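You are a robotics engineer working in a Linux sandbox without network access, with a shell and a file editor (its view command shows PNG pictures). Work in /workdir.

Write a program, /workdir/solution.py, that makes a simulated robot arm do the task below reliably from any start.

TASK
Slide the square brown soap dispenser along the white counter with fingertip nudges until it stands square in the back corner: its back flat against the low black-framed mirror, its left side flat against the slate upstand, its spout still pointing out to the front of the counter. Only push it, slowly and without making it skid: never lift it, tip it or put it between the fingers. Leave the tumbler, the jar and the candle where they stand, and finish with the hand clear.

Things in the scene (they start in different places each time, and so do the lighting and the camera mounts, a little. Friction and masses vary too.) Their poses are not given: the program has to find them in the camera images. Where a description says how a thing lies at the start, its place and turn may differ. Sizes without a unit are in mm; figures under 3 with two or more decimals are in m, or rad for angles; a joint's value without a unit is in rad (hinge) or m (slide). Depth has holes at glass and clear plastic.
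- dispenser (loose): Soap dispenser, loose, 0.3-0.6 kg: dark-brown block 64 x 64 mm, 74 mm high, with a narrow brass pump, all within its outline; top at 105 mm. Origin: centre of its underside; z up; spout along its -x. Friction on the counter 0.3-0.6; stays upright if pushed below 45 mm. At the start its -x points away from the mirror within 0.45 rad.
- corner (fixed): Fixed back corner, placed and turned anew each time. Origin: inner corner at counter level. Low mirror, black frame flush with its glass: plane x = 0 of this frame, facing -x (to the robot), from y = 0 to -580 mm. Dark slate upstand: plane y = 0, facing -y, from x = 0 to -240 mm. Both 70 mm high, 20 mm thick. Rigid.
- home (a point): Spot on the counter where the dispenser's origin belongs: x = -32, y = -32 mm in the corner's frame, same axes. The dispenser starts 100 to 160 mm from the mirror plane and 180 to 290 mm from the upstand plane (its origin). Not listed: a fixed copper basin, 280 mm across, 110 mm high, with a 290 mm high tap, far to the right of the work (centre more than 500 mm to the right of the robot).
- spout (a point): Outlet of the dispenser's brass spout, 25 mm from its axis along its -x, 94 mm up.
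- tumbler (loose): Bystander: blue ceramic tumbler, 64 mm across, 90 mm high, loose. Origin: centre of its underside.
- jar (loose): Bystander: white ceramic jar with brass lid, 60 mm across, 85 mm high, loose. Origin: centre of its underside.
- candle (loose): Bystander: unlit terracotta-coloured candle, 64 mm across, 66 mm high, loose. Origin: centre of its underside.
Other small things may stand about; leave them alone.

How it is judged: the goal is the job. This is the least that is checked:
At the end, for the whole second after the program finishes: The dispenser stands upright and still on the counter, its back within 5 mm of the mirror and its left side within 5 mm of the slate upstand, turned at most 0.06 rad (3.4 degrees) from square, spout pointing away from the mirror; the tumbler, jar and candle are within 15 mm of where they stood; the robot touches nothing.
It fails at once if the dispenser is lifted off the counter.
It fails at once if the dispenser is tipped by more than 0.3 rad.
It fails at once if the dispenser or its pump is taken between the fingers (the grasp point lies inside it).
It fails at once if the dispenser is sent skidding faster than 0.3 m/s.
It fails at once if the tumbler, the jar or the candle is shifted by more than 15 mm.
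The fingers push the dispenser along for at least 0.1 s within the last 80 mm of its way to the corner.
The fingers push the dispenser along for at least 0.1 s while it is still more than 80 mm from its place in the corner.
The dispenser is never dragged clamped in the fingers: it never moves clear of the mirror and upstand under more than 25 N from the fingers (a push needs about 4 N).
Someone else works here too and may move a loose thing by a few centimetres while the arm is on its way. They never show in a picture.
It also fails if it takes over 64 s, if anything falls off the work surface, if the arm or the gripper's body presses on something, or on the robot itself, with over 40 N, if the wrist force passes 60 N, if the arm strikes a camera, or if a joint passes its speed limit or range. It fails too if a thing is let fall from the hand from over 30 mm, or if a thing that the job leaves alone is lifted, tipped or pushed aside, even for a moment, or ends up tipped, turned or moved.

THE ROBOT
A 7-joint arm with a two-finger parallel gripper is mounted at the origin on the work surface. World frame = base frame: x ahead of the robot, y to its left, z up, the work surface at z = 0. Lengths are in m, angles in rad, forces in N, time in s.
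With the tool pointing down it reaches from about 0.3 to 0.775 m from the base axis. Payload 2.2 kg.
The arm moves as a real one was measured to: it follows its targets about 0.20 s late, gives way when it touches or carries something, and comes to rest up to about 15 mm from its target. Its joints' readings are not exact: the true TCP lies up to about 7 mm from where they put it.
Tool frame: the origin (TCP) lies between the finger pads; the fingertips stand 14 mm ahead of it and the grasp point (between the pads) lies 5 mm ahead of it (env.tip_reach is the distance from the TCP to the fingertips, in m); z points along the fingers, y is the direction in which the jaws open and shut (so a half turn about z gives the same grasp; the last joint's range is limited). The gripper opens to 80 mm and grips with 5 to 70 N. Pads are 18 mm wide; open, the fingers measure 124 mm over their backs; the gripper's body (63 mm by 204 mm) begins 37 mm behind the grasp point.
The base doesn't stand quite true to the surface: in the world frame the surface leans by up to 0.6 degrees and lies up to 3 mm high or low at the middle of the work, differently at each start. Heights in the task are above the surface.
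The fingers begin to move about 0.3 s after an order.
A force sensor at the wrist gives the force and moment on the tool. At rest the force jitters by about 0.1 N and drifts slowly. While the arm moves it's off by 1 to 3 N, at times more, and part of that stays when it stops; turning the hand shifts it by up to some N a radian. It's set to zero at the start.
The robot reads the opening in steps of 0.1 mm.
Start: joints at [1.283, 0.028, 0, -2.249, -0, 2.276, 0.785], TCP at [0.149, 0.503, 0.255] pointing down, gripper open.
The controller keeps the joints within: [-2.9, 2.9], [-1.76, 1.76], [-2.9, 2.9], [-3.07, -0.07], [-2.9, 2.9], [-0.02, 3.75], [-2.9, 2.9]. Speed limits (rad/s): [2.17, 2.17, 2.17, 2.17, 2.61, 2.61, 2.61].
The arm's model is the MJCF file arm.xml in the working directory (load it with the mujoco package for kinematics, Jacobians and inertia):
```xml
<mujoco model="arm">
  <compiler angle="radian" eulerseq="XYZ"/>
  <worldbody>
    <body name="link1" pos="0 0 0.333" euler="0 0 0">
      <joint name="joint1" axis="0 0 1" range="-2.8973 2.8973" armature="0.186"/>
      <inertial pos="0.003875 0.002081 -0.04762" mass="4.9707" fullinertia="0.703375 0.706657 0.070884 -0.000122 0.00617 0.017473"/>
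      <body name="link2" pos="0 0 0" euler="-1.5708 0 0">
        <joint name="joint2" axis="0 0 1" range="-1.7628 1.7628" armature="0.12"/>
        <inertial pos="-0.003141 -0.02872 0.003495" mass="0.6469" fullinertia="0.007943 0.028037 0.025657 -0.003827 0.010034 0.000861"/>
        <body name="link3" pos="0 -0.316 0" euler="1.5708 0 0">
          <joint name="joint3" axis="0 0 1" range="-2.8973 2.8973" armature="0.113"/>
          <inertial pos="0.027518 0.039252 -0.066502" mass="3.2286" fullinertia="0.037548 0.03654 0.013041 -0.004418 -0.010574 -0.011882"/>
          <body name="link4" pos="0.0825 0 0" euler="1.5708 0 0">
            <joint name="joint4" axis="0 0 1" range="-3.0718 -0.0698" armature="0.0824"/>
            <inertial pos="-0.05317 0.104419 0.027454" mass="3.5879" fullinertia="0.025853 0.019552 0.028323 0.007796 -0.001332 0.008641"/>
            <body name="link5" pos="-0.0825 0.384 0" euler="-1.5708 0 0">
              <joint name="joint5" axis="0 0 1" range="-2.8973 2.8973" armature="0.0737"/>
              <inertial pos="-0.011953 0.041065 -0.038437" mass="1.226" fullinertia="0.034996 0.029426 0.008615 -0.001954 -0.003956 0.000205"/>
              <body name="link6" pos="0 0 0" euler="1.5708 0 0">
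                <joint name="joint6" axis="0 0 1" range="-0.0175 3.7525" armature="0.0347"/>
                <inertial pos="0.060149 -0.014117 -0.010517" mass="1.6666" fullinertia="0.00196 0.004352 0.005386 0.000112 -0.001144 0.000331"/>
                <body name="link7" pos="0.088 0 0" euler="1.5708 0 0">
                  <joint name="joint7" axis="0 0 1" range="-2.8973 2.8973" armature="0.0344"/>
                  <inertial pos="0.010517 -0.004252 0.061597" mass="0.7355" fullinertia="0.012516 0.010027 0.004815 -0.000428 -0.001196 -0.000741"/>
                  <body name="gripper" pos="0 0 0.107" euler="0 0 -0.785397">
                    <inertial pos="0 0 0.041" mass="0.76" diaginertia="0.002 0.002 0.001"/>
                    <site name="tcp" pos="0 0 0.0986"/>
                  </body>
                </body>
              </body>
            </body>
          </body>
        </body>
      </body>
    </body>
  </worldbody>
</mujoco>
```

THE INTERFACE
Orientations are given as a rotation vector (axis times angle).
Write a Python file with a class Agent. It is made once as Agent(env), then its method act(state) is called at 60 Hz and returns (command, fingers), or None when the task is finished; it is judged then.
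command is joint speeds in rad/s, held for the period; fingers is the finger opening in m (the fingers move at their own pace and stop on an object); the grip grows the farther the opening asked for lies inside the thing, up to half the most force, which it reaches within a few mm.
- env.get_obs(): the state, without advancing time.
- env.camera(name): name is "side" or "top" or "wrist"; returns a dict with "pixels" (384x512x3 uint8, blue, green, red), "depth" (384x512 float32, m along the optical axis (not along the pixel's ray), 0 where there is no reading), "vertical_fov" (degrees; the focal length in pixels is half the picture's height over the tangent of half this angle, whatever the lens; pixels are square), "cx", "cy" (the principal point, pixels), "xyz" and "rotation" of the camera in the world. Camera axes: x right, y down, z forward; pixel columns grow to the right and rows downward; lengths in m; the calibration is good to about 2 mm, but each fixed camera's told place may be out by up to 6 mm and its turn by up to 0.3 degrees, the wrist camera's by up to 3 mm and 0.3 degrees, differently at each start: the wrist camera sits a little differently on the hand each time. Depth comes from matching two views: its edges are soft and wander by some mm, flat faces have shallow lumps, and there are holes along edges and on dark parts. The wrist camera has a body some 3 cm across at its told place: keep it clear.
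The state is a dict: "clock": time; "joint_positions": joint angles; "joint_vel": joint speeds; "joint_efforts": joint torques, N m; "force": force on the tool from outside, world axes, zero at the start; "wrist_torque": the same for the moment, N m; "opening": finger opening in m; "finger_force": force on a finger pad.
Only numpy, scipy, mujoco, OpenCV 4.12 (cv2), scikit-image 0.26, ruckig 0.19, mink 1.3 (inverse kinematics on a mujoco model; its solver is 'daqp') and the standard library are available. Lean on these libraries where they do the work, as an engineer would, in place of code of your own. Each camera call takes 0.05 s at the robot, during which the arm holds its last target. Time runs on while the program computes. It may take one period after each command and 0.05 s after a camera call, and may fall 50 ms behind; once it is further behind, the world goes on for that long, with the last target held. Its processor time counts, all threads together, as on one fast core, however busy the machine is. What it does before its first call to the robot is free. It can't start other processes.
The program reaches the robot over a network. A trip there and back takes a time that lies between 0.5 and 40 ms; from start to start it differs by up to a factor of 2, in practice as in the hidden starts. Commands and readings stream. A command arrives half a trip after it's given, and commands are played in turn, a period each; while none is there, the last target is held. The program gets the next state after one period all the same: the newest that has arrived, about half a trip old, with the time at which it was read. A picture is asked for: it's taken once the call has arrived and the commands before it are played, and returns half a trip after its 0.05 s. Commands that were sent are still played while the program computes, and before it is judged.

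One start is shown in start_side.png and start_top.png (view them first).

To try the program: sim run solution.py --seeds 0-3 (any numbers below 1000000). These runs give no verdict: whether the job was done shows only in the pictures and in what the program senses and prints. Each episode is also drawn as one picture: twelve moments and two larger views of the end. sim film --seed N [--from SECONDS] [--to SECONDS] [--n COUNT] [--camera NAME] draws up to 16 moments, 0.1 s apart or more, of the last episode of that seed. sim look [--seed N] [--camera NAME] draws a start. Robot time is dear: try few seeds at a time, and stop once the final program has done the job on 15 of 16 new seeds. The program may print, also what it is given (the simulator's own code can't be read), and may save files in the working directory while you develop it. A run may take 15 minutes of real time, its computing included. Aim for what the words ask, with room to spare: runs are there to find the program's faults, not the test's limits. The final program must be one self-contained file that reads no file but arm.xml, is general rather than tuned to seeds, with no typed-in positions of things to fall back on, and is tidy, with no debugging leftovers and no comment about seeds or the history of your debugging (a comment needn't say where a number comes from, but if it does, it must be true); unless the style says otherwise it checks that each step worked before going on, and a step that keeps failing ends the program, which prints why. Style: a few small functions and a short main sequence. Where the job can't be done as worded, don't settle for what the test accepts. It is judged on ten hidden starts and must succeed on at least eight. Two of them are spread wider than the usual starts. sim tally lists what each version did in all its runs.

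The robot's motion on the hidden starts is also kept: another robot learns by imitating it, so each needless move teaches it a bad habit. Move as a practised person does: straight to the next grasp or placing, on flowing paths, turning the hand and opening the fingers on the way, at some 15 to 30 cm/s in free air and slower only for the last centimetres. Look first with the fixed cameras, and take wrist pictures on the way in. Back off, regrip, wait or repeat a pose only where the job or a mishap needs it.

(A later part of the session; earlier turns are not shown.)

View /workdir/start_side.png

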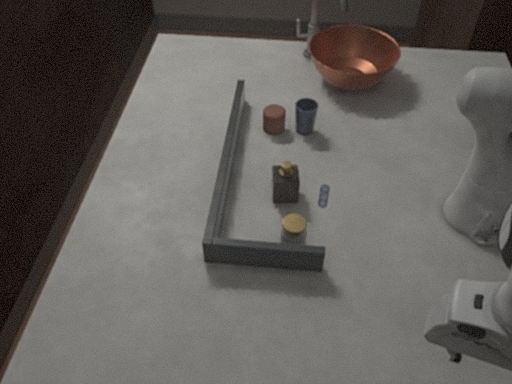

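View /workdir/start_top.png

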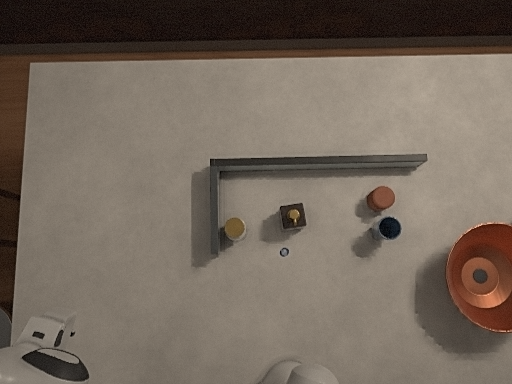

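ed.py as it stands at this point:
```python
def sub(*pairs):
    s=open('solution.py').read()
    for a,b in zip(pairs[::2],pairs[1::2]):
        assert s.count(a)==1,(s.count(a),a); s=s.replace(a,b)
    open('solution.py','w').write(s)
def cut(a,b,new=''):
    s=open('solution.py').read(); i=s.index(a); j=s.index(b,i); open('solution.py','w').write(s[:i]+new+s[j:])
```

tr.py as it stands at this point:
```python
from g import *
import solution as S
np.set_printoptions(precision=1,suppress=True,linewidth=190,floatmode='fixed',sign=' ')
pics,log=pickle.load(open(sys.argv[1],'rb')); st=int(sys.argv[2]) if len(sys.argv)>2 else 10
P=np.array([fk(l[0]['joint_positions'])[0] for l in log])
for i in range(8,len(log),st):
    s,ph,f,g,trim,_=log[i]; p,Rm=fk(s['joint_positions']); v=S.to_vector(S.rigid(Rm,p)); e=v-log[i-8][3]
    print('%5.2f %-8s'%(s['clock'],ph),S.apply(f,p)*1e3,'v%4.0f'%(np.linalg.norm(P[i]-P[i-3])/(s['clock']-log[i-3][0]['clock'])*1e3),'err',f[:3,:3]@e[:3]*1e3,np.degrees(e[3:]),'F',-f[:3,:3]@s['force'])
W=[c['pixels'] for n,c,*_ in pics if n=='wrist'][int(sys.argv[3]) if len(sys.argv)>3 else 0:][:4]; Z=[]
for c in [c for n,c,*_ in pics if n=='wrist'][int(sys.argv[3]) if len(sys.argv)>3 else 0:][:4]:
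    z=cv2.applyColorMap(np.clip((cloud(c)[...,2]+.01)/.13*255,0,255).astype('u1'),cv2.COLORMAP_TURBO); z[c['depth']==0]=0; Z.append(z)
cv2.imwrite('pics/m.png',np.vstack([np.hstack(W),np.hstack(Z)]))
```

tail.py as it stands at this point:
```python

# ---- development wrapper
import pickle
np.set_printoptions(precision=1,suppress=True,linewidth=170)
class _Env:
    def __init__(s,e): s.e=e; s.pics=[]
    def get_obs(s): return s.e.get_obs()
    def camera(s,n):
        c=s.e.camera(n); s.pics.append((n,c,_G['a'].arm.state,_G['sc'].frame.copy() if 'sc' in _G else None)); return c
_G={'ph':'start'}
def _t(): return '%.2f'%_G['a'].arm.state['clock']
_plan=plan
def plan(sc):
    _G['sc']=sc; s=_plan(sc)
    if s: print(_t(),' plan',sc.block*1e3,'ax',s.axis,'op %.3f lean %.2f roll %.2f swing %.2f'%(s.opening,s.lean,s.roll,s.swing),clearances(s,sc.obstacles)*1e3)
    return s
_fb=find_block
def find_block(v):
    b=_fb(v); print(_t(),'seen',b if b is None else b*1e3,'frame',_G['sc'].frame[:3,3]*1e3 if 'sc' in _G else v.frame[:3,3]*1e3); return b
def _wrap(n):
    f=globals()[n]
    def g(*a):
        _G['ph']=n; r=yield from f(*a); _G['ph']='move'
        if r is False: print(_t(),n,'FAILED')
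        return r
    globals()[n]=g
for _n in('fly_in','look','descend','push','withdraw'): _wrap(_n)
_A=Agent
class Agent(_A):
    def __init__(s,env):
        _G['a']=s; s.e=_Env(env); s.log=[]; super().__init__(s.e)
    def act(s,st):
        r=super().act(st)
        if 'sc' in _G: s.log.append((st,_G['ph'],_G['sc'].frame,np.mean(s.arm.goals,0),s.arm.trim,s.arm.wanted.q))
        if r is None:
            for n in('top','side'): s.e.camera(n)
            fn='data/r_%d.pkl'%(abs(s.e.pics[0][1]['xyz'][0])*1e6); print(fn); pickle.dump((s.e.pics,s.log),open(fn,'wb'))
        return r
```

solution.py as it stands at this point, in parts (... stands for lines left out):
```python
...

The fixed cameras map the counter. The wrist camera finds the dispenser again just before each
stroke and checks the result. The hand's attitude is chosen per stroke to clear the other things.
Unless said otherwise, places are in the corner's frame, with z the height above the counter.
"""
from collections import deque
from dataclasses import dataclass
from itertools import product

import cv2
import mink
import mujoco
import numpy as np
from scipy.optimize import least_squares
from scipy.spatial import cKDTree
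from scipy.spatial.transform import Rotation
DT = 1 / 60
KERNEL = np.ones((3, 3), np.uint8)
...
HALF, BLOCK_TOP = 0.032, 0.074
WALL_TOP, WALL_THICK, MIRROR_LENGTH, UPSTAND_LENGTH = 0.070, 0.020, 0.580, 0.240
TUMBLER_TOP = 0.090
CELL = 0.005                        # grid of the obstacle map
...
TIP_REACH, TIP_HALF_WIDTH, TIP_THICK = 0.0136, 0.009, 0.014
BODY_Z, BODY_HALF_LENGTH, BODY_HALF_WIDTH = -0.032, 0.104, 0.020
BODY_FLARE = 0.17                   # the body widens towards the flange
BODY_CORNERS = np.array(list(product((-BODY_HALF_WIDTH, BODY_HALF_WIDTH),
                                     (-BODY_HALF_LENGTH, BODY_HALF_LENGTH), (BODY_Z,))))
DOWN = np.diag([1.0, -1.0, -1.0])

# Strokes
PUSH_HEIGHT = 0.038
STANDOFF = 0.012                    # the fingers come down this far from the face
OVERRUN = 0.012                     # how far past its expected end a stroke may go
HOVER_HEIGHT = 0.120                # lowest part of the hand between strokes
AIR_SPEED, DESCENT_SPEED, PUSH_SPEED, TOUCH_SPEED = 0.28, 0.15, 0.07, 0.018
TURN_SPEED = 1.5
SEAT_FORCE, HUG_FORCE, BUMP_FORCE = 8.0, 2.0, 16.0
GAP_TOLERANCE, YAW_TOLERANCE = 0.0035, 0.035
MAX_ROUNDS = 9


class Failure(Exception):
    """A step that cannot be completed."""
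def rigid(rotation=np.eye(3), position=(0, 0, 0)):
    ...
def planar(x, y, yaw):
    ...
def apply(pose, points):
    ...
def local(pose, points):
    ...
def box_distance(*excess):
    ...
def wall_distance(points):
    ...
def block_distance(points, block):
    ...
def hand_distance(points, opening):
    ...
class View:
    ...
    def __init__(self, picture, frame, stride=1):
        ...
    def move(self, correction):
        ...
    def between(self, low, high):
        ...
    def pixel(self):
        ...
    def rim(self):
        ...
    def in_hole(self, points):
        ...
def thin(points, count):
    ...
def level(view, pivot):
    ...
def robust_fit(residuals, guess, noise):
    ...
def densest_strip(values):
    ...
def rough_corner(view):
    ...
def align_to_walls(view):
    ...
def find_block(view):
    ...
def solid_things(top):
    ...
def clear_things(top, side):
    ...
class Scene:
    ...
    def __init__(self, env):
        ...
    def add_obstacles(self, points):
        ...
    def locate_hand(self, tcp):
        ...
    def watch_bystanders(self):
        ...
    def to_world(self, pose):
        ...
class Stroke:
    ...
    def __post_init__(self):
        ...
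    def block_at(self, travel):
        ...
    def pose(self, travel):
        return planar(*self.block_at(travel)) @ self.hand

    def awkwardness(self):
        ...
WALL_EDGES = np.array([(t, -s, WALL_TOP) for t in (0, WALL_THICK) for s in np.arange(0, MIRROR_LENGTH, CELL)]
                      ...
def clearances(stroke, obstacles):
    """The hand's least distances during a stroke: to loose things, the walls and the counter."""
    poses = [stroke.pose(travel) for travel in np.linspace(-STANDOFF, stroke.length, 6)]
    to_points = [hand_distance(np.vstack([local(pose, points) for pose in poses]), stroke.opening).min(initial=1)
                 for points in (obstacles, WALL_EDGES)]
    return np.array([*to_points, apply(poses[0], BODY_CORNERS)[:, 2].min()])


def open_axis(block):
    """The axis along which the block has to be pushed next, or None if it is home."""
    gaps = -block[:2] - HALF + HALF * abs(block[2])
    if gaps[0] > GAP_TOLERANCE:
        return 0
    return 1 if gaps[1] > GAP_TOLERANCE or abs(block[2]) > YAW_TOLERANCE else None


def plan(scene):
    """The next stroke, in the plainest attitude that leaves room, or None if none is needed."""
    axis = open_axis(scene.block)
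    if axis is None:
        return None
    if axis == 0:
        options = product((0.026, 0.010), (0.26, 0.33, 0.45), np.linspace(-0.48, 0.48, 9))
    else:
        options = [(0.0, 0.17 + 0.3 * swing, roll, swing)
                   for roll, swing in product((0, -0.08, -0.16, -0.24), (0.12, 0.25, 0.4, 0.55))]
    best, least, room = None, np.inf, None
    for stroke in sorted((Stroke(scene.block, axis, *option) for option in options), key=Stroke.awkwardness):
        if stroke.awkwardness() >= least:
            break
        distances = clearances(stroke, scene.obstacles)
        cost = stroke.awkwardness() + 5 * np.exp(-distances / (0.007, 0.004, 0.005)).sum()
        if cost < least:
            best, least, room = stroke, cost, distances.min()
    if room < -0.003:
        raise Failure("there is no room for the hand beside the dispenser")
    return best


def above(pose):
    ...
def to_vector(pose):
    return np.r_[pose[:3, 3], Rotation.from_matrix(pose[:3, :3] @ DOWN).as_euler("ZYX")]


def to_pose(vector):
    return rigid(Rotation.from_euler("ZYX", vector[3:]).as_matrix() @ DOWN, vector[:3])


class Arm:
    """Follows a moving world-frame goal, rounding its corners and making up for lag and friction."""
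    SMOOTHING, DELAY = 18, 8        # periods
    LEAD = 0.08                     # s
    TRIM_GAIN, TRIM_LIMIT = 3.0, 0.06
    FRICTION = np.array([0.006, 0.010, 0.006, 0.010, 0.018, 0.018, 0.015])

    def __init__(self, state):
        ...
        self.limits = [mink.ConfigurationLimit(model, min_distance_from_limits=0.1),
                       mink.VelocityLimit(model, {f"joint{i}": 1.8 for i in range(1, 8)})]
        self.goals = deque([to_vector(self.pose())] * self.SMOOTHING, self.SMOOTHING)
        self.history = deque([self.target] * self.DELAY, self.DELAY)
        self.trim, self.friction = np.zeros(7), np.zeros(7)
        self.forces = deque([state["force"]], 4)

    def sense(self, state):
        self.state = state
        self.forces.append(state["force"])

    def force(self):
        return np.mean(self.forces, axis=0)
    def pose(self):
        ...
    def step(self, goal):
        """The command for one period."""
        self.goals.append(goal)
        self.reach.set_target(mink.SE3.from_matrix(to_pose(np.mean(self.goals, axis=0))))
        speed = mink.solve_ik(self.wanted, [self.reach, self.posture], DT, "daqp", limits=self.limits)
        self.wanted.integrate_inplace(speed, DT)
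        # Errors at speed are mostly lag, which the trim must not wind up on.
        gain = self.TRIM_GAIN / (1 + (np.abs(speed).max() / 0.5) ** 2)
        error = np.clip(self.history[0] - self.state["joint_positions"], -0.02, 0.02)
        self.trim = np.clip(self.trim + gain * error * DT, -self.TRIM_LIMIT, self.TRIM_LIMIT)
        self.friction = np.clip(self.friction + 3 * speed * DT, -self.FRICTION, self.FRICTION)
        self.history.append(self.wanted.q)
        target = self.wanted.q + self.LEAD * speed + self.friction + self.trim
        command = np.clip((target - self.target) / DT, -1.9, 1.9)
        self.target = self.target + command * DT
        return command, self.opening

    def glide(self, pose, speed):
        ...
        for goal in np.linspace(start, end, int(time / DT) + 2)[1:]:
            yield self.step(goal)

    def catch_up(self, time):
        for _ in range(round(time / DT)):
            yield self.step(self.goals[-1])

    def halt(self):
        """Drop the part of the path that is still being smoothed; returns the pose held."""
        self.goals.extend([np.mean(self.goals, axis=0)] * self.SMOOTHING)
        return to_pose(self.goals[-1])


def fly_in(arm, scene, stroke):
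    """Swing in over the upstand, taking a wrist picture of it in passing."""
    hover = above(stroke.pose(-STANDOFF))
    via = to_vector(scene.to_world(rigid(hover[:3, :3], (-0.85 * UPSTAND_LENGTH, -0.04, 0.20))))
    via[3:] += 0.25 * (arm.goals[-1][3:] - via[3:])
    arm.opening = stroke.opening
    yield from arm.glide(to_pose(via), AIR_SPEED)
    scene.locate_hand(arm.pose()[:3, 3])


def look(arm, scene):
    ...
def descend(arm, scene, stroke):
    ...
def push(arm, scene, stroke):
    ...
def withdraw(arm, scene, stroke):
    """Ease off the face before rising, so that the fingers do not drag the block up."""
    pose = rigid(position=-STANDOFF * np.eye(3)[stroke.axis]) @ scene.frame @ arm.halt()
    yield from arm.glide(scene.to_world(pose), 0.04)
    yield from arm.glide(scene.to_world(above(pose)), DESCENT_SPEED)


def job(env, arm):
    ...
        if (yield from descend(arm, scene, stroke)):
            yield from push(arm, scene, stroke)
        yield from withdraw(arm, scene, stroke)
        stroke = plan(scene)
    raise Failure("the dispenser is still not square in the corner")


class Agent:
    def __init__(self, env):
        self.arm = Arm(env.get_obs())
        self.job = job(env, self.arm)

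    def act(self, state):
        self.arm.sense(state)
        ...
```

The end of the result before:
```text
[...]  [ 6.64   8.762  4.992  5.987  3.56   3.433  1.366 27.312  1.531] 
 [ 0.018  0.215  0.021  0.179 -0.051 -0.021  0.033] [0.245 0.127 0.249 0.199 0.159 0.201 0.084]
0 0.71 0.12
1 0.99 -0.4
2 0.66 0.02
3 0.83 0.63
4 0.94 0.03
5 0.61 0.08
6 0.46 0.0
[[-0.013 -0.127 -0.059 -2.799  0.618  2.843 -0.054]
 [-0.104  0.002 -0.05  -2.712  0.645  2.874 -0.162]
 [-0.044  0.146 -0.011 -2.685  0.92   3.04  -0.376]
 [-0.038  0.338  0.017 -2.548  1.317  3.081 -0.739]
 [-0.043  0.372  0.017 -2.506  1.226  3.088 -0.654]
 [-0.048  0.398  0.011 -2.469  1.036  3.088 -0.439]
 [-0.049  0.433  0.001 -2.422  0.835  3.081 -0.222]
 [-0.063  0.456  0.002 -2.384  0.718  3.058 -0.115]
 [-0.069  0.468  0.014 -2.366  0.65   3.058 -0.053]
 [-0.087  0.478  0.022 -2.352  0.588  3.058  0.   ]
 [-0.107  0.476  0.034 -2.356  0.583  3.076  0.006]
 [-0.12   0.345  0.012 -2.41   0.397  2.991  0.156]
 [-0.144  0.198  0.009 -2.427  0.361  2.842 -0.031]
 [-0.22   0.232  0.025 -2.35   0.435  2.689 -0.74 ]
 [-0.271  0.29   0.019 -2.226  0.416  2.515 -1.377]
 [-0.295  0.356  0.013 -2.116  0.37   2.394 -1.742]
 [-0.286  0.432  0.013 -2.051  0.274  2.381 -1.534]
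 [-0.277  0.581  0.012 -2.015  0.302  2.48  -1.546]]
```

```bash
cd /workdir; python - <<'E'
from ed import *
cut('class Arm:','    def sense(self','''class Servo:
    """Leads the arm's soft controller by the torque that the wanted motion takes."""
    # Fitted to the arm's recorded torques: stiffness and damping at the joints and at the tool.
    STIFFNESS = np.diag([50, 41, 35, 25, 34, 31, 10.5]), np.diag([340] * 3 + [12] * 3)
    DAMPING = np.diag([6.6, 8.7, 4.7, 6.0, 3.5, 3.4, 1.35]), np.diag([27] * 3 + [1.5] * 3)
    FRICTION = np.array([0.65, 0.85, 0.6, 0.75, 0.85, 0.55, 0.4])
    BIAS = np.array([0.1, -0.6, 0, 0.45, 0.1, 0.1, 0])
    DELAY = 6           # periods from a command to its reading
    GAIN, TRIM_GAIN, TRIM_LIMIT = 0.5, 3.0, 0.05

    def __init__(self, model, joints):
        self.model, self.data = model, mujoco.MjData(model)
        self.target, self.history = joints, deque([joints] * self.DELAY, self.DELAY)
        self.speed, self.sliding, self.trim = np.zeros((3, 7))

    def command(self, joints, speed, measured):
        jacobian, inertial = np.zeros((6, 7)), np.zeros(7)
        self.data.qpos[:] = joints
        mujoco.mj_forward(self.model, self.data)
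        mujoco.mj_jacSite(self.model, self.data, jacobian[:3], jacobian[3:], self.model.site("tcp").id)
        acceleration = (speed - self.speed) / (2 * DT)
        self.speed = self.speed + acceleration * DT
        mujoco.mj_mulM(self.model, self.data, inertial, acceleration)
        stiffness, damping = (joint + jacobian.T @ tool @ jacobian for joint, tool in (self.STIFFNESS, self.DAMPING))
        self.sliding += 0.3 * (np.tanh(speed / 0.01) - self.sliding)
        torque = inertial + damping @ speed + self.FRICTION * self.sliding + self.BIAS

        error = self.history[0] - measured
        self.history.append(joints)
        # Errors at speed are mostly timing, which the trim must not wind up on.
        self.trim += self.TRIM_GAIN * error * DT / (1 + (np.abs(speed).max() / 0.5) ** 2)
        self.trim = np.clip(self.trim, -self.TRIM_LIMIT, self.TRIM_LIMIT)
        target = joints + np.linalg.solve(stiffness, torque) + self.GAIN * error + self.trim
        command = np.clip((target - self.target) / DT, -2.0, 2.0)
        self.target = self.target + command * DT
        return command


class Arm:
    """Makes the hand follow a moving world-frame goal, with the goal's corners rounded off."""
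    SMOOTHING = np.hanning(26)[1:-1]

    def __init__(self, state):
        model = mujoco.MjModel.from_xml_path("arm.xml")
        joints = np.array(state["joint_positions"])
        self.state, self.opening, self.servo = state, state["opening"], Servo(model, joints)
        self.wanted, self.measured = mink.Configuration(model, joints), mink.Configuration(model)
        self.reach = mink.FrameTask("tcp", "site", position_cost=1.0, orientation_cost=0.3)
        # Joint 5 is costly because it lines up with joint 7 when the hand leans back low down.
        self.posture = mink.PostureTask(model, cost=0.001 * np.array([1, 1, 1, 1, 3, 1, 0.5]), gain=0.02)
        self.posture.set_target(joints * [0, 1, 1, 1, 1, 1, 0])
        self.limits = [mink.ConfigurationLimit(model, gain=0.1, min_distance_from_limits=0.06),
                       mink.VelocityLimit(model, {f"joint{i}": 1.7 for i in range(1, 8)})]
        self.goals = deque([to_vector(self.pose())] * len(self.SMOOTHING), len(self.SMOOTHING))
        self.forces = deque([state["force"]], 4)

''')
cut('        self.reach.set_target','    def glide','''        self.reach.set_target(mink.SE3.from_matrix(to_pose(np.average(self.goals, 0, self.SMOOTHING))))
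        speed = mink.solve_ik(self.wanted, [self.reach, self.posture], DT, "daqp", limits=self.limits)
        self.wanted.integrate_inplace(speed, DT)
        return self.servo.command(self.wanted.q, speed, self.state["joint_positions"]), self.opening

''')
cut('    def halt(self)','def fly_in','''    def relax(self, pose, time=0.35):
        """Back off to pose while letting go of the trim that pressing has built up."""
        for _ in range(round(time / DT)):
            self.servo.trim *= 0.8
            yield self.step(to_vector(pose))


''')
sub('''scene.frame @ arm.halt()
    yield from arm.glide(scene.to_world(pose), 0.04)''','''scene.frame @ arm.pose()
    yield from arm.relax(scene.to_world(pose))''')
E
sed -i 's/np.mean(s.arm.goals,0),s.arm.trim,s.arm.wanted.q/np.average(s.arm.goals,0,s.arm.SMOOTHING),s.arm.servo.target,s.arm.wanted.q/' tail.py; sed -i 's/log\[i-8\]/log[i-6]/' tr.py
cat > osim.py <<'E'
import numpy as np,mujoco,sys,solution as S,mink
from collections import deque
from multiprocessing import Pool
np.set_printoptions(precision=2,suppress=True,linewidth=170)
def cyl(x,y,r,h):
    g=np.mgrid[-r:r:.002,-r:r:.002].reshape(2,-1).T; g=g[np.hypot(*g.T)<r]; return np.c_[g+(x,y),np.full(len(g),h)]
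Base=S.Scene
def run(a):
    seed,cfg=a; r=np.random.default_rng(seed); U=r.uniform
    class Sc(Base):
        def __init__(s,env):
            s.frame=np.linalg.inv(S.planar(U(.56,.69),U(.12,.27),U(-.17,.17))); s.block=np.array([U(-.16,-.1),U(-.29,-.18),U(-.45,.45)]); s.heights=np.zeros((90,130),np.float32)
            s.add_obstacles(np.vstack([cyl(U(-.21,-.17),U(-.075,-.04),.032,.09),cyl(U(-.12,-.08),U(-.47,-.43),.032,.09),cyl(U(-.22,-.18),U(-.47,-.43),.032,.09)])); Sc.me=s
        def locate_hand(s,t): pass
        def watch_bystanders(s): pass
    S.Scene=Sc; S.find_block=lambda v:Sc.me.block
    m=mujoco.MjModel.from_xml_path('arm.xml'); m.opt.gravity[:]=0; m.opt.timestep=1/480; m.dof_frictionloss[:]=np.array([.71,.95,.66,.83,.94,.61,.46])*U(.85,1.15,7); m.opt.noslip_iterations=5
    d=mujoco.MjData(m); d.qpos[:]=[1.283,.028,0,-2.249,0,2.276,.785]; mujoco.mj_forward(m,d)
    st=lambda:dict(joint_positions=d.qpos.copy(),opening=.08,force=np.zeros(3))
    for k,v in cfg.items():
        if k.isupper(): setattr(S.Servo,k,v)
    arm=S.Arm(st())
    if 'w' in cfg: arm.posture.set_cost(.001*np.array(cfg['w'])); arm.posture.gain=cfg['g']
    tg=d.qpos.copy(); f=tg.copy(); n=r.integers(4,7); Q=deque([tg]*n,int(n)); L=[];G=[];J=np.zeros((6,7))
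    for c,_ in S.job(None,arm):
        tg=tg+c/60; Q.append(tg)
        for k in range(8):
            f+=(Q[0]-f)*.085; mujoco.mj_jacSite(m,d,J[:3],J[3:],0); K,D=(a+J.T@b@J for a,b in(S.Servo.STIFFNESS,S.Servo.DAMPING))
            d.qfrc_applied[:]=K@(f-d.qpos)-D@d.qvel-S.Servo.BIAS+d.qfrc_bias; mujoco.mj_step(m,d)
        arm.sense(st()); G.append(S.to_pose(np.average(arm.goals,0,arm.SMOOTHING))); p=arm.pose()
        if p[2,3]<.09:
            L.append([min(np.linalg.norm((p-g)[:3,3]) for g in G[-9:-2])*1e3,min(np.linalg.norm(S.apply(p-g,S.BODY_CORNERS),axis=1).max() for g in G[-9:-2])*1e3,abs(d.qvel).max(),abs(d.qpos[2]),abs(d.qpos[4]),-d.qpos[3],d.qpos[5]])
        Sc.path=getattr(Sc,'path',0)+abs(d.qvel).sum()/60; Sc.vm=max(getattr(Sc,'vm',0),abs(d.qvel).max())
    return np.r_[np.max(L,0),Sc.path,Sc.vm,len(G)/60]
if __name__=='__main__':
  for cfg in eval(sys.argv[1]):
    with Pool(4) as p: R=np.array(p.map(run,[(s,cfg) for s in range(24)]))
    print(cfg,'\n  mean',R.mean(0),'\n  max ',R.max(0))
E
export OPENBLAS_NUM_THREADS=1; echo tcp corner vlow q3 q5 q4 q6 path vmax T; python osim.py "[{},dict(w=[1,1,1,1,1.5,1,.5],g=.02),dict(w=[1,1,1,1,1,1,.5],g=.005),dict(w=[1,1,1,1,2,1,.5],g=.005),dict(w=[1,1,1,1,3,1,.5],g=.005),dict(GAIN=0),dict(GAIN=1.),dict(TRIM_GAIN=1.5)]"
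```

```text
tcp corner vlow q3 q5 q4 q6 path vmax T
{} 
  mean [30.34 34.45  1.34  0.92  0.94  2.65  3.33 22.89  1.98 15.46] 
  max  [104.17 127.43   2.27   2.85   2.3    2.99   3.7   37.63   2.34  16.1 ]
{'w': [1, 1, 1, 1, 1.5, 1, 0.5], 'g': 0.02} 
  mean [18.16 19.94  1.17  0.63  1.14  2.61  3.27 21.15  1.92 15.46] 
  max  [63.53 72.71  2.23  1.18  2.41  2.99  3.6  34.47  2.23 16.12]
{'w': [1, 1, 1, 1, 1, 1, 0.5], 'g': 0.005} 
  mean [12.4  13.58  1.11  0.54  1.34  2.6   3.18 19.54  1.9  15.46] 
  max  [54.5  58.26  2.05  1.34  2.51  2.96  3.63 29.95  2.05 16.12]
{'w': [1, 1, 1, 1, 2, 1, 0.5], 'g': 0.005} 
  mean [17.49 19.81  1.1   0.77  1.19  2.63  3.25 20.71  1.92 15.46] 
  max  [104.13 127.38   2.01   2.85   2.38   2.97   3.7   32.47   2.33  16.12]
{'w': [1, 1, 1, 1, 3, 1, 0.5], 'g': 0.005} 
  mean [19.83 22.54  1.2   0.96  1.04  2.64  3.3  21.37  1.92 15.46] 
  max  [104.27 127.52   2.06   2.85   2.34   2.97   3.7   34.12   2.34  16.12]
{'GAIN': 0} 
  mean [27.52 31.45  1.3   0.91  0.95  2.65  3.33 22.74  1.95 15.46] 
  max  [106.54 125.14   2.18   2.83   2.31   2.99   3.69  36.83   2.18  16.1 ]
{'GAIN': 1.0} 
  mean [35.4  39.52  1.41  0.93  0.94  2.65  3.34 23.45  2.01 15.46] 
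  max  [105.29 127.86   2.3    2.88   2.3    2.98   3.71  39.16   2.43  16.12]
{'TRIM_GAIN': 1.5} 
  mean [29.55 33.54  1.33  0.92  0.94  2.65  3.33 22.82  1.98 15.46] 
  max  [103.93 127.32   2.27   2.84   2.3    2.99   3.7   37.49   2.33  16.1 ]
```

```bash
cd /workdir; cat > sing.py <<'E'
import numpy as np,mujoco,solution as S
from scipy.spatial.transform import Rotation as R
np.set_printoptions(precision=2,suppress=True,linewidth=170,floatmode='fixed',sign=' ')
m=mujoco.MjModel.from_xml_path('arm.xml'); d=mujoco.MjData(m);J=np.zeros((6,7))
def ik(q,T,n=4):
    for _ in range(n):
        d.qpos[:]=q;mujoco.mj_kinematics(m,d);mujoco.mj_comPos(m,d);mujoco.mj_jacSite(m,d,J[:3],J[3:],0)
        e=np.r_[T[:3,3]-d.site_xpos[0],R.from_matrix(T[:3,:3]@d.site_xmat[0].reshape(3,3).T).as_rotvec()]
        dq=J.T@np.linalg.solve(J@J.T+1e-6*np.eye(6),e); q=q+dq*min(1,.15/abs(dq).max())
    return q,np.linalg.norm(e)
for lean in(.28,.45):
 for bx in(.43,.5,.57):
  for roll in(0,.12,.25,.5):
    s=S.Stroke(np.array([-.13,-.2,0]),0,.026,lean,roll); W=S.planar(bx+.13,.2,0); out=[]
    for q3,q5 in[(0,0),(0,1),(0,1.6),(0,2.4),(-.5,.5),(.5,.5),(1,0),(-1,0),(.5,1.5),(-.5,1.5),(1.3,0),(-1.3,0)]:
        q0,e=ik(np.array([-q3,.3,q3,-2.5,q5,3,.785-q5]),W@s.pose(-.012),60)
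        if e>1e-3: continue
        q=q0;a=b=0
        for z in np.linspace(0,.09,15): n,e=ik(q,S.rigid(position=(0,0,z))@W@s.pose(-.012));a+=abs(n-q).max();q=n
        qh=q;q=q0
        for z in np.linspace(-.012,s.length,15): n,e=ik(q,W@s.pose(z));b+=abs(n-q).max();q=n
        out.append((a+b,a,b,q0,qh))
    f=lambda o:'%.2f %.2f %s'%o[1:4]
    print(lean,bx,roll,'| plain',f(out[0]),'| best',f(min(out,key=lambda o:o[0])))
E
python sing.py
```

```text
0.28 0.43 0 | plain 0.42 0.32 [-0.00  0.30  0.00 -2.90  0.00  3.48  0.79] | best 0.42 0.32 [-0.00  0.30  0.00 -2.90  0.00  3.48  0.79]
0.28 0.43 0.12 | plain 1.52 0.32 [-0.58  0.35  0.49 -2.89  0.03  3.47  0.64] | best 1.19 0.47 [ 0.58  0.31 -0.39 -2.63  1.99  2.96 -0.95]
0.28 0.43 0.25 | plain 1.02 0.32 [-1.00  0.47  0.82 -2.88  0.10  3.43  0.45] | best 0.76 0.34 [ 0.51  0.28 -0.40 -2.66  1.88  2.82 -0.89]
0.28 0.43 0.5 | plain 0.59 0.32 [-1.39  0.71  1.06 -2.84  0.28  3.29  0.11] | best 0.42 0.29 [-0.18  0.27  0.10 -2.66  1.69  2.66 -0.86]
0.28 0.5 0 | plain 0.33 0.35 [-0.00  0.37  0.00 -2.70  0.00  3.34  0.79] | best 0.33 0.35 [-0.00  0.37  0.00 -2.70  0.00  3.34  0.79]
0.28 0.5 0.12 | plain 0.74 0.35 [-0.47  0.41  0.43 -2.69  0.11  3.34  0.59] | best 0.38 0.36 [-0.51  0.42  0.53 -2.68  0.41  3.34  0.33]
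0.28 0.5 0.25 | plain 0.63 0.35 [-0.83  0.50  0.73 -2.68  0.21  3.31  0.41] | best 0.41 0.43 [-0.84  0.52  0.83 -2.63  0.69  3.30 -0.01]
0.28 0.5 0.5 | plain 0.41 0.34 [-1.20  0.71  0.98 -2.64  0.36  3.19  0.12] | best 0.34 0.30 [-0.18  0.37  0.13 -2.49  1.54  2.69 -0.69]
0.28 0.57 0 | plain 0.27 0.38 [ 0.00  0.45 -0.00 -2.48  0.00  3.22  0.79] | best 0.26 0.38 [ 0.04  0.46  0.01 -2.47  0.28  3.21  0.55]
0.28 0.57 0.12 | plain 0.27 0.38 [-0.34  0.48  0.32 -2.47  0.15  3.21  0.57] | best 0.27 0.38 [-0.34  0.48  0.32 -2.47  0.15  3.21  0.57]
0.28 0.57 0.25 | plain 0.27 0.38 [-0.64  0.55  0.59 -2.46  0.25  3.18  0.40] | best 0.27 0.38 [-0.64  0.55  0.59 -2.46  0.25  3.18  0.40]
0.28 0.57 0.5 | plain 0.26 0.38 [-0.99  0.72  0.86 -2.42  0.40  3.08  0.15] | best 0.27 0.34 [-0.30  0.49  0.25 -2.30  1.32  2.74 -0.48]
0.45 0.43 0 | plain 0.47 0.30 [-0.00  0.43  0.00 -2.93  0.00  3.81  0.79] | best 0.27 0.36 [ 0.35  0.30 -0.27 -2.56  2.94  2.98 -2.04]
0.45 0.43 0.12 | plain 0.74 0.30 [-0.45  0.47  0.33 -2.93 -0.06  3.80  0.69] | best 0.42 0.36 [ 0.68  0.32 -0.54 -2.63  2.49  2.84 -1.45]
0.45 0.43 0.25 | plain 0.77 0.30 [-0.85  0.56  0.60 -2.92 -0.12  3.75  0.58] | best 0.44 0.32 [ 0.55  0.29 -0.47 -2.67  2.31  2.74 -1.31]
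0.45 0.43 0.5 | plain 0.51 0.30 [-1.38  0.83  0.91 -2.90 -0.08  3.56  0.28] | best 0.40 0.29 [ 0.39  0.29 -0.45 -2.71  2.05  2.48 -1.11]
0.45 0.5 0 | plain 0.36 0.33 [-0.00  0.45  0.00 -2.74  0.00  3.65  0.79] | best 0.36 0.33 [-0.00  0.45  0.00 -2.74  0.00  3.65  0.79]
0.45 0.5 0.12 | plain 0.51 0.33 [-0.44  0.49  0.36 -2.74 -0.02  3.64  0.67] | best 0.50 0.33 [-0.30  0.47  0.19 -2.74 -0.18  3.64  0.84]
0.45 0.5 0.25 | plain 0.54 0.33 [-0.81  0.59  0.64 -2.73 -0.03  3.60  0.56] | best 0.42 0.35 [ 0.50  0.40 -0.42 -2.49  2.15  2.76 -1.11]
0.45 0.5 0.5 | plain 0.38 0.33 [-1.26  0.86  0.94 -2.71  0.04  3.47  0.28] | best 0.33 0.31 [ 0.37  0.40 -0.41 -2.52  1.97  2.49 -0.96]
0.45 0.57 0 | plain 0.30 0.36 [-0.00  0.51  0.00 -2.54  0.00  3.50  0.79] | best 0.30 0.36 [-0.00  0.51  0.00 -2.54  0.00  3.50  0.79]
0.45 0.57 0.12 | plain 0.32 0.36 [-0.39  0.55  0.35 -2.54  0.04  3.50  0.64] | best 0.32 0.36 [-0.40  0.55  0.36 -2.54  0.06  3.50  0.62]
0.45 0.57 0.25 | plain 0.33 0.36 [-0.72  0.64  0.62 -2.53  0.06  3.47  0.51] | best 0.32 0.36 [-0.74  0.65  0.67 -2.53  0.16  3.47  0.42]
0.45 0.57 0.5 | plain 0.27 0.36 [-1.11  0.88  0.92 -2.50  0.14  3.36  0.27] | best 0.28 0.34 [ 0.34  0.50 -0.39 -2.33  1.87  2.51 -0.81]
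```

```bash
cd /workdir; python - <<'E'
from ed import *
cut('class Arm:','class Agent:','''class Arm:
    """Makes the hand follow a moving goal, with the goal's corners rounded off.

    A goal is a world-frame pose followed by joint angles to stay near. The joint angles keep the
    motion calm where joints 5 and 7 line up, as they do when the hand leans back low down.
    """
    SMOOTHING = np.hanning(26)[1:-1]

    def __init__(self, state):
        model = mujoco.MjModel.from_xml_path("arm.xml")
        self.wanted = np.array(state["joint_positions"])
        self.state, self.opening, self.servo = state, state["opening"], Servo(model, self.wanted)
        self.configuration = mink.Configuration(model)
        self.reach = mink.FrameTask("tcp", "site", position_cost=1.0, orientation_cost=0.15, lm_damping=1.0)
        self.posture = mink.PostureTask(model, cost=0.025)
        self.limits = [mink.ConfigurationLimit(model, min_distance_from_limits=0.08)]
        self.goals = deque([np.r_[to_vector(self.pose()), self.wanted]] * len(self.SMOOTHING), len(self.SMOOTHING))
        self.forces = deque([state["force"]], 4)

    def sense(self, state):
        self.state = state
        self.forces.append(state["force"])

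    def force(self):
        return np.mean(self.forces, axis=0)

    def pose(self, joints=None):
        """The hand's pose at the given joint angles, or else at the measured ones."""
        self.configuration.update(self.state["joint_positions"] if joints is None else joints)
        return self.configuration.get_transform_frame_to_world("tcp", "site").as_matrix()

    def solve(self, pose, joints, steps, near=None):
        """Damped inverse kinematics, starting from joints."""
        self.configuration.update(joints)
        self.reach.set_target(mink.SE3.from_matrix(pose))
        for _ in range(steps):
            self.posture.set_target(self.configuration.q if near is None else near)
            speed = mink.solve_ik(self.configuration, [self.reach, self.posture], DT, "daqp", limits=self.limits)
            self.configuration.integrate_inplace(speed, DT)
        return self.configuration.q

    def posture_for(self, hover, start, end):
        """Joint angles at hover from which the stroke takes the least joint motion."""
        bearing, yaw = np.arctan2(start[1, 3], start[0, 3]), to_vector(start)[3]
        routes = []
        for wrist in (0, -1.6, 1.6):
            low = self.solve(start, np.array([bearing, 0.35, 0, -2.5, wrist, 2.85, 0.8 + bearing - yaw - wrist]), 20)
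            high, last = self.solve(hover, low, 4), self.solve(end, low, 8)
            travel = np.linalg.norm([high - self.goals[-1][6:], low - high, last - low], axis=1)
            miss = np.abs(self.pose(low) - start).max() + np.abs(self.pose(last) - end).max()
            routes.append((travel @ (1, 3, 3) + 30 * miss, high))
        return min(routes, key=lambda route: route[0])[1]

    def goal(self, pose, steps=20):
        return np.r_[to_vector(pose), self.solve(pose, self.goals[-1][6:], steps)]

    def step(self, goal):
        """The command for one period."""
        self.goals.append(goal)
        goal = np.average(self.goals, 0, self.SMOOTHING)
        speed = (self.solve(to_pose(goal), self.wanted, 1, near=goal[6:]) - self.wanted) / DT
        speed /= max(np.abs(speed).max() / 1.7, 1)
        self.wanted = self.wanted + speed * DT
        return self.servo.command(self.wanted, speed, self.state["joint_positions"]), self.opening

    def glide(self, end, speed):
        """Move the goal in a line. The hand trails it, so one glide flows into the next."""
        start = self.goals[-1]
        time = max(np.linalg.norm((end - start)[:3]) / speed, np.abs(end - start)[6:].max() / JOINT_SPEED)
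        for goal in np.linspace(start, end, int(time / DT) + 2)[1:]:
            yield self.step(goal)

    def catch_up(self, time):
        for _ in range(round(time / DT)):
            yield self.step(self.goals[-1])

    def relax(self, goal, time=0.35):
        """Back off to goal while letting go of the trim that pressing has built up."""
        for _ in range(round(time / DT)):
            self.servo.trim *= 0.8
            yield self.step(goal)


def hover_goal(arm, scene, stroke):
    start = stroke.pose(-STANDOFF)
    poses = [scene.to_world(pose) for pose in (above(start), start, stroke.pose(stroke.length))]
    return np.r_[to_vector(poses[0]), arm.posture_for(*poses)]


def fly_in(arm, scene, stroke):
    """Swing in over the upstand, taking a wrist picture of it in passing."""
    start, hover = arm.goals[-1], hover_goal(arm, scene, stroke)
    place = local(scene.frame, np.array([-0.85 * UPSTAND_LENGTH, -0.04, 0.20]))
    before, after = np.linalg.norm([place - start[:3], hover[:3] - place], axis=1)
    joints = (start[6:] * after + hover[6:] * before) / (before + after)
    via = rigid(arm.pose(joints)[:3, :3], place)
    arm.opening = stroke.opening
    yield from arm.glide(np.r_[to_vector(via), arm.solve(via, joints, 4)], AIR_SPEED)
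    scene.locate_hand(arm.pose()[:3, 3])


def look(arm, scene):
    """Find the dispenser from the wrist as the hand arrives; from higher up if it is out of view."""
    for rise in (0, 0.07, 0.07):
        yield from arm.glide(arm.goal(rigid(position=(0, 0, rise)) @ to_pose(arm.goals[-1]), 2), AIR_SPEED)
        yield from arm.catch_up(0.2)
        block = find_block(scene.locate_hand(arm.pose()[:3, 3]))
        if block is not None:
            scene.block = block
            return
    raise Failure("the wrist camera cannot find the dispenser")


def descend(arm, scene, stroke):
    """Bring the fingers down beside the face; returns False if they meet something."""
    start = stroke.pose(-STANDOFF)
    yield from arm.glide(arm.goal(scene.to_world(above(start)), 3), AIR_SPEED)
    rest = arm.force()
    for command in chain(arm.glide(arm.goal(scene.to_world(start)), DESCENT_SPEED), arm.catch_up(0.1)):
        yield command
        if np.linalg.norm(arm.force() - rest) > SEAT_FORCE:
            return False
    return True


def push(arm, scene, stroke):
    """Slide the block until the wall stops it, or until something else is in the way."""
    rest, travel = arm.force(), -STANDOFF
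    while travel < stroke.length + OVERRUN:
        load = scene.frame[:3, :3] @ (rest - arm.force())
        left = stroke.length - travel
        if np.linalg.norm(load) > BUMP_FORCE or (left < 0.005 and load[stroke.axis] > SEAT_FORCE):
            break
        travel += DT * np.clip(min(0.035 + 2 * max(travel, 0), 3 * left), TOUCH_SPEED, PUSH_SPEED)
        yield arm.step(arm.goal(scene.to_world(stroke.pose(travel)), 1))
    scene.block = stroke.block_at(np.clip(travel, 0, stroke.length))
    if travel > stroke.length - 0.005:
        scene.block = stroke.block_at(stroke.length)


def withdraw(arm, scene, stroke):
    """Ease off the face before rising, so that the fingers do not drag the block up."""
    pose = rigid(position=-STANDOFF * np.eye(3)[stroke.axis]) @ scene.frame @ arm.pose()
    yield from arm.relax(arm.goal(scene.to_world(pose), 3))
    yield from arm.glide(arm.goal(scene.to_world(above(pose)), 3), DESCENT_SPEED)


def job(env, arm):
    scene = Scene(env)
    stroke = plan(scene)
    if stroke is None:
        return
    yield from fly_in(arm, scene, stroke)
    for _ in range(MAX_ROUNDS):
        axis = None if stroke is None else stroke.axis
        if stroke is not None:
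            arm.opening = stroke.opening
            yield from arm.glide(hover_goal(arm, scene, stroke), AIR_SPEED)
        yield from look(arm, scene)
        yield from arm.catch_up(0.05)
        if open_axis(scene.block) is None:
            return
        scene.watch_bystanders()
        stroke = plan(scene, axis)
        if stroke.axis == axis:
            arm.opening = stroke.opening
            if (yield from descend(arm, scene, stroke)):
                yield from push(arm, scene, stroke)
            yield from withdraw(arm, scene, stroke)
            stroke = plan(scene)
    raise Failure("the dispenser is still not square in the corner")


''')
cut('def open_axis','    if axis is None:','''def open_axis(block, ready=None):
    """The axis along which to push next, or None if the block is home.

    ready is the axis the hand is set for. A stroke along the mirror closes a small gap to it too.
    """
    gaps = -block[:2] - HALF + HALF * abs(block[2])
    along = gaps[1] > GAP_TOLERANCE or abs(block[2]) > YAW_TOLERANCE
    if gaps[0] > GAP_TOLERANCE and not (along and ready == 1 and gaps[0] < HUG):
        return 0
    return 1 if along else None


def plan(scene, ready=None):
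    """The next stroke, in the plainest attitude that leaves room, or None if none is needed."""
    axis = open_axis(scene.block, ready)
''')
sub('import product','import chain, product','TURN_SPEED = 1.5','JOINT_SPEED = 1.35','vector[3:]).as','vector[3:6]).as','(0.26, 0.33, 0.45)','(0.29, 0.37)',
'OVERRUN = 0.012 ','OVERRUN = 0.025 ','SEAT_FORCE, HUG_FORCE, BUMP_FORCE = 8.0, 2.0, 16.0','SEAT_FORCE, BUMP_FORCE = 7.5, 16.0',
'HOVER_HEIGHT = 0.120 ','HUG = 0.007                         # the fingers edge this far towards the mirror on the way along it\nHOVER_HEIGHT = 0.120 ',
'''        return planar(*self.block_at(travel)) @ self.hand''','''        hug = self.axis * HUG * np.clip(travel / max(self.length, 0.02), 0, 1)
        return planar(*self.block_at(travel) + (hug, 0, 0)) @ self.hand''')
E
sed -i 's/def plan(sc):/def plan(sc,r=None):/; s/_plan(sc)/_plan(sc,r)/; s/arm.wanted.q/arm.wanted/' tail.py
export OPENBLAS_NUM_THREADS=1; echo tcp corner vlow q3 q5 q4 q6 path vmax T; python osim.py "[{},dict(GAIN=0),dict(GAIN=1.),dict(TRIM_GAIN=1.5),dict(DELAY=7)]"
```

```text
tcp corner vlow q3 q5 q4 q6 path vmax T
{} 
  mean [ 2.86  3.72  0.65  0.4   0.98  2.65  3.28 16.49  1.57 17.42] 
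  max  [ 7.81 10.19  1.17  0.85  2.82  2.99  3.68 24.08  1.9  18.22]
{'GAIN': 0} 
  mean [ 2.97  3.79  0.65  0.4   0.98  2.65  3.28 16.48  1.55 17.42] 
  max  [ 6.86  9.65  1.14  0.85  2.82  2.99  3.68 24.12  1.88 18.2 ]
{'GAIN': 1.0} 
  mean [ 3.29  3.96  0.65  0.4   0.98  2.65  3.28 16.53  1.58 17.42] 
  max  [ 8.36 10.7   1.2   0.86  2.82  2.99  3.67 24.07  1.9  18.22]
{'TRIM_GAIN': 1.5} 
  mean [ 2.62  3.44  0.65  0.4   0.98  2.65  3.28 16.47  1.57 17.42] 
  max  [ 8.1   9.93  1.17  0.85  2.82  2.99  3.68 24.1   1.9  18.22]
{'DELAY': 7} 
  mean [ 3.23  4.07  0.63  0.4   0.98  2.65  3.28 16.34  1.54 17.42] 
  max  [ 5.68 10.02  1.    0.86  2.81  2.99  3.67 23.86  1.88 18.22]
```

```bash
cd /workdir; python - <<'E'
from ed import *
sub('''        routes = []
        for wrist in (0, -1.6, 1.6):
            low = self.solve(start, np.array([bearing, 0.35, 0, -2.5, wrist, 2.85, 0.8 + bearing - yaw - wrist]), 20)
''','''        seeds = [(bearing, 0.35, 0, -2.5, wrist, 2.85, 0.8 + bearing - yaw - wrist) for wrist in (0, -1.6, 1.6)]
        routes = []
        for seed in np.vstack([self.goals[-1][6:], seeds]):
            low = self.solve(start, seed, 20)
''',
'''    start = stroke.pose(-STANDOFF)
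    yield from arm.glide(arm.goal(scene.to_world(above(start)), 3), AIR_SPEED)
    rest = arm.force()
    for command in chain(arm.glide(arm.goal(scene.to_world(start)), DESCENT_SPEED)''','''    yield from arm.glide(hover_goal(arm, scene, stroke), AIR_SPEED)
    rest, start = arm.force(), arm.goal(scene.to_world(stroke.pose(-STANDOFF)))
    for command in chain(arm.glide(start, DESCENT_SPEED)''',
'GAIN, TRIM_GAIN, TRIM_LIMIT = 0.5, 3.0','GAIN, TRIM_GAIN, TRIM_LIMIT = 0.5, 2.5')
E
cat solution.py tail.py > dev.py; sim run dev.py --seeds 1; python tr.py data/r_318206.pkl 8 | head -150
```

View /workdir/pics/m.png

```text
seed 1: ran (18.47 s, 0.07 s of it while the program computed)
  peaks (forces smoothed over 0.04 s; joint_speed as a share of its limit): {'wrist_N': 10.93, 'joint_speed': 0.57}
  printed:
    0.00 seen [-126.4 -283.4   26.9] frame [-584.9 -151.8   -5.3]
    0.00  plan [-126.4 -283.4   26.9] ax 0 op 0.026 lean 0.29 roll 0.12 swing 0.00 [14.  66.5 59.3]
    2.92 seen [-120.7 -291.5   42.1] frame [-584.9 -145.5   -9.1]
    3.03  plan [-120.7 -291.5   42.1] ax 0 op 0.026 lean 0.29 roll 0.12 swing 0.00 [14.8 66.5 59.3]
    8.07  plan [ -32.  -290.2    0. ] ax 1 op 0.000 lean 0.24 roll -0.16 swing 0.25 [16.4 13.  50.9]
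    9.50 seen [ -32.8 -291.8    0.6] frame [-590.7 -145.5   -9. ]
    9.61  plan [ -32.8 -291.8    0.6] ax 1 op 0.000 lean 0.21 roll 0.00 swing 0.12 [23.3  7.6 73.9]
    16.93 seen [-31.8 -29.5   8. ] frame [-592.9 -138.7   -7.9]
    Done: the dispenser stands square in the corner.
    data/r_318206.pkl
seed 1 drawn, picture: /workdir/pics/film_6_1.png
1 run
Traceback (most recent call last):
  File "/workdir/tr.py", line 7, in <module>
    s,ph,f,g,trim,_=log[i]; p,Rm=fk(s['joint_positions']); v=S.to_vector(S.rigid(Rm,p)); e=v-log[i-6][3]
                                                                                           ~^~~~~~~~~~~~
ValueError: operands could not be broadcast together with shapes (6,) (13,)
```

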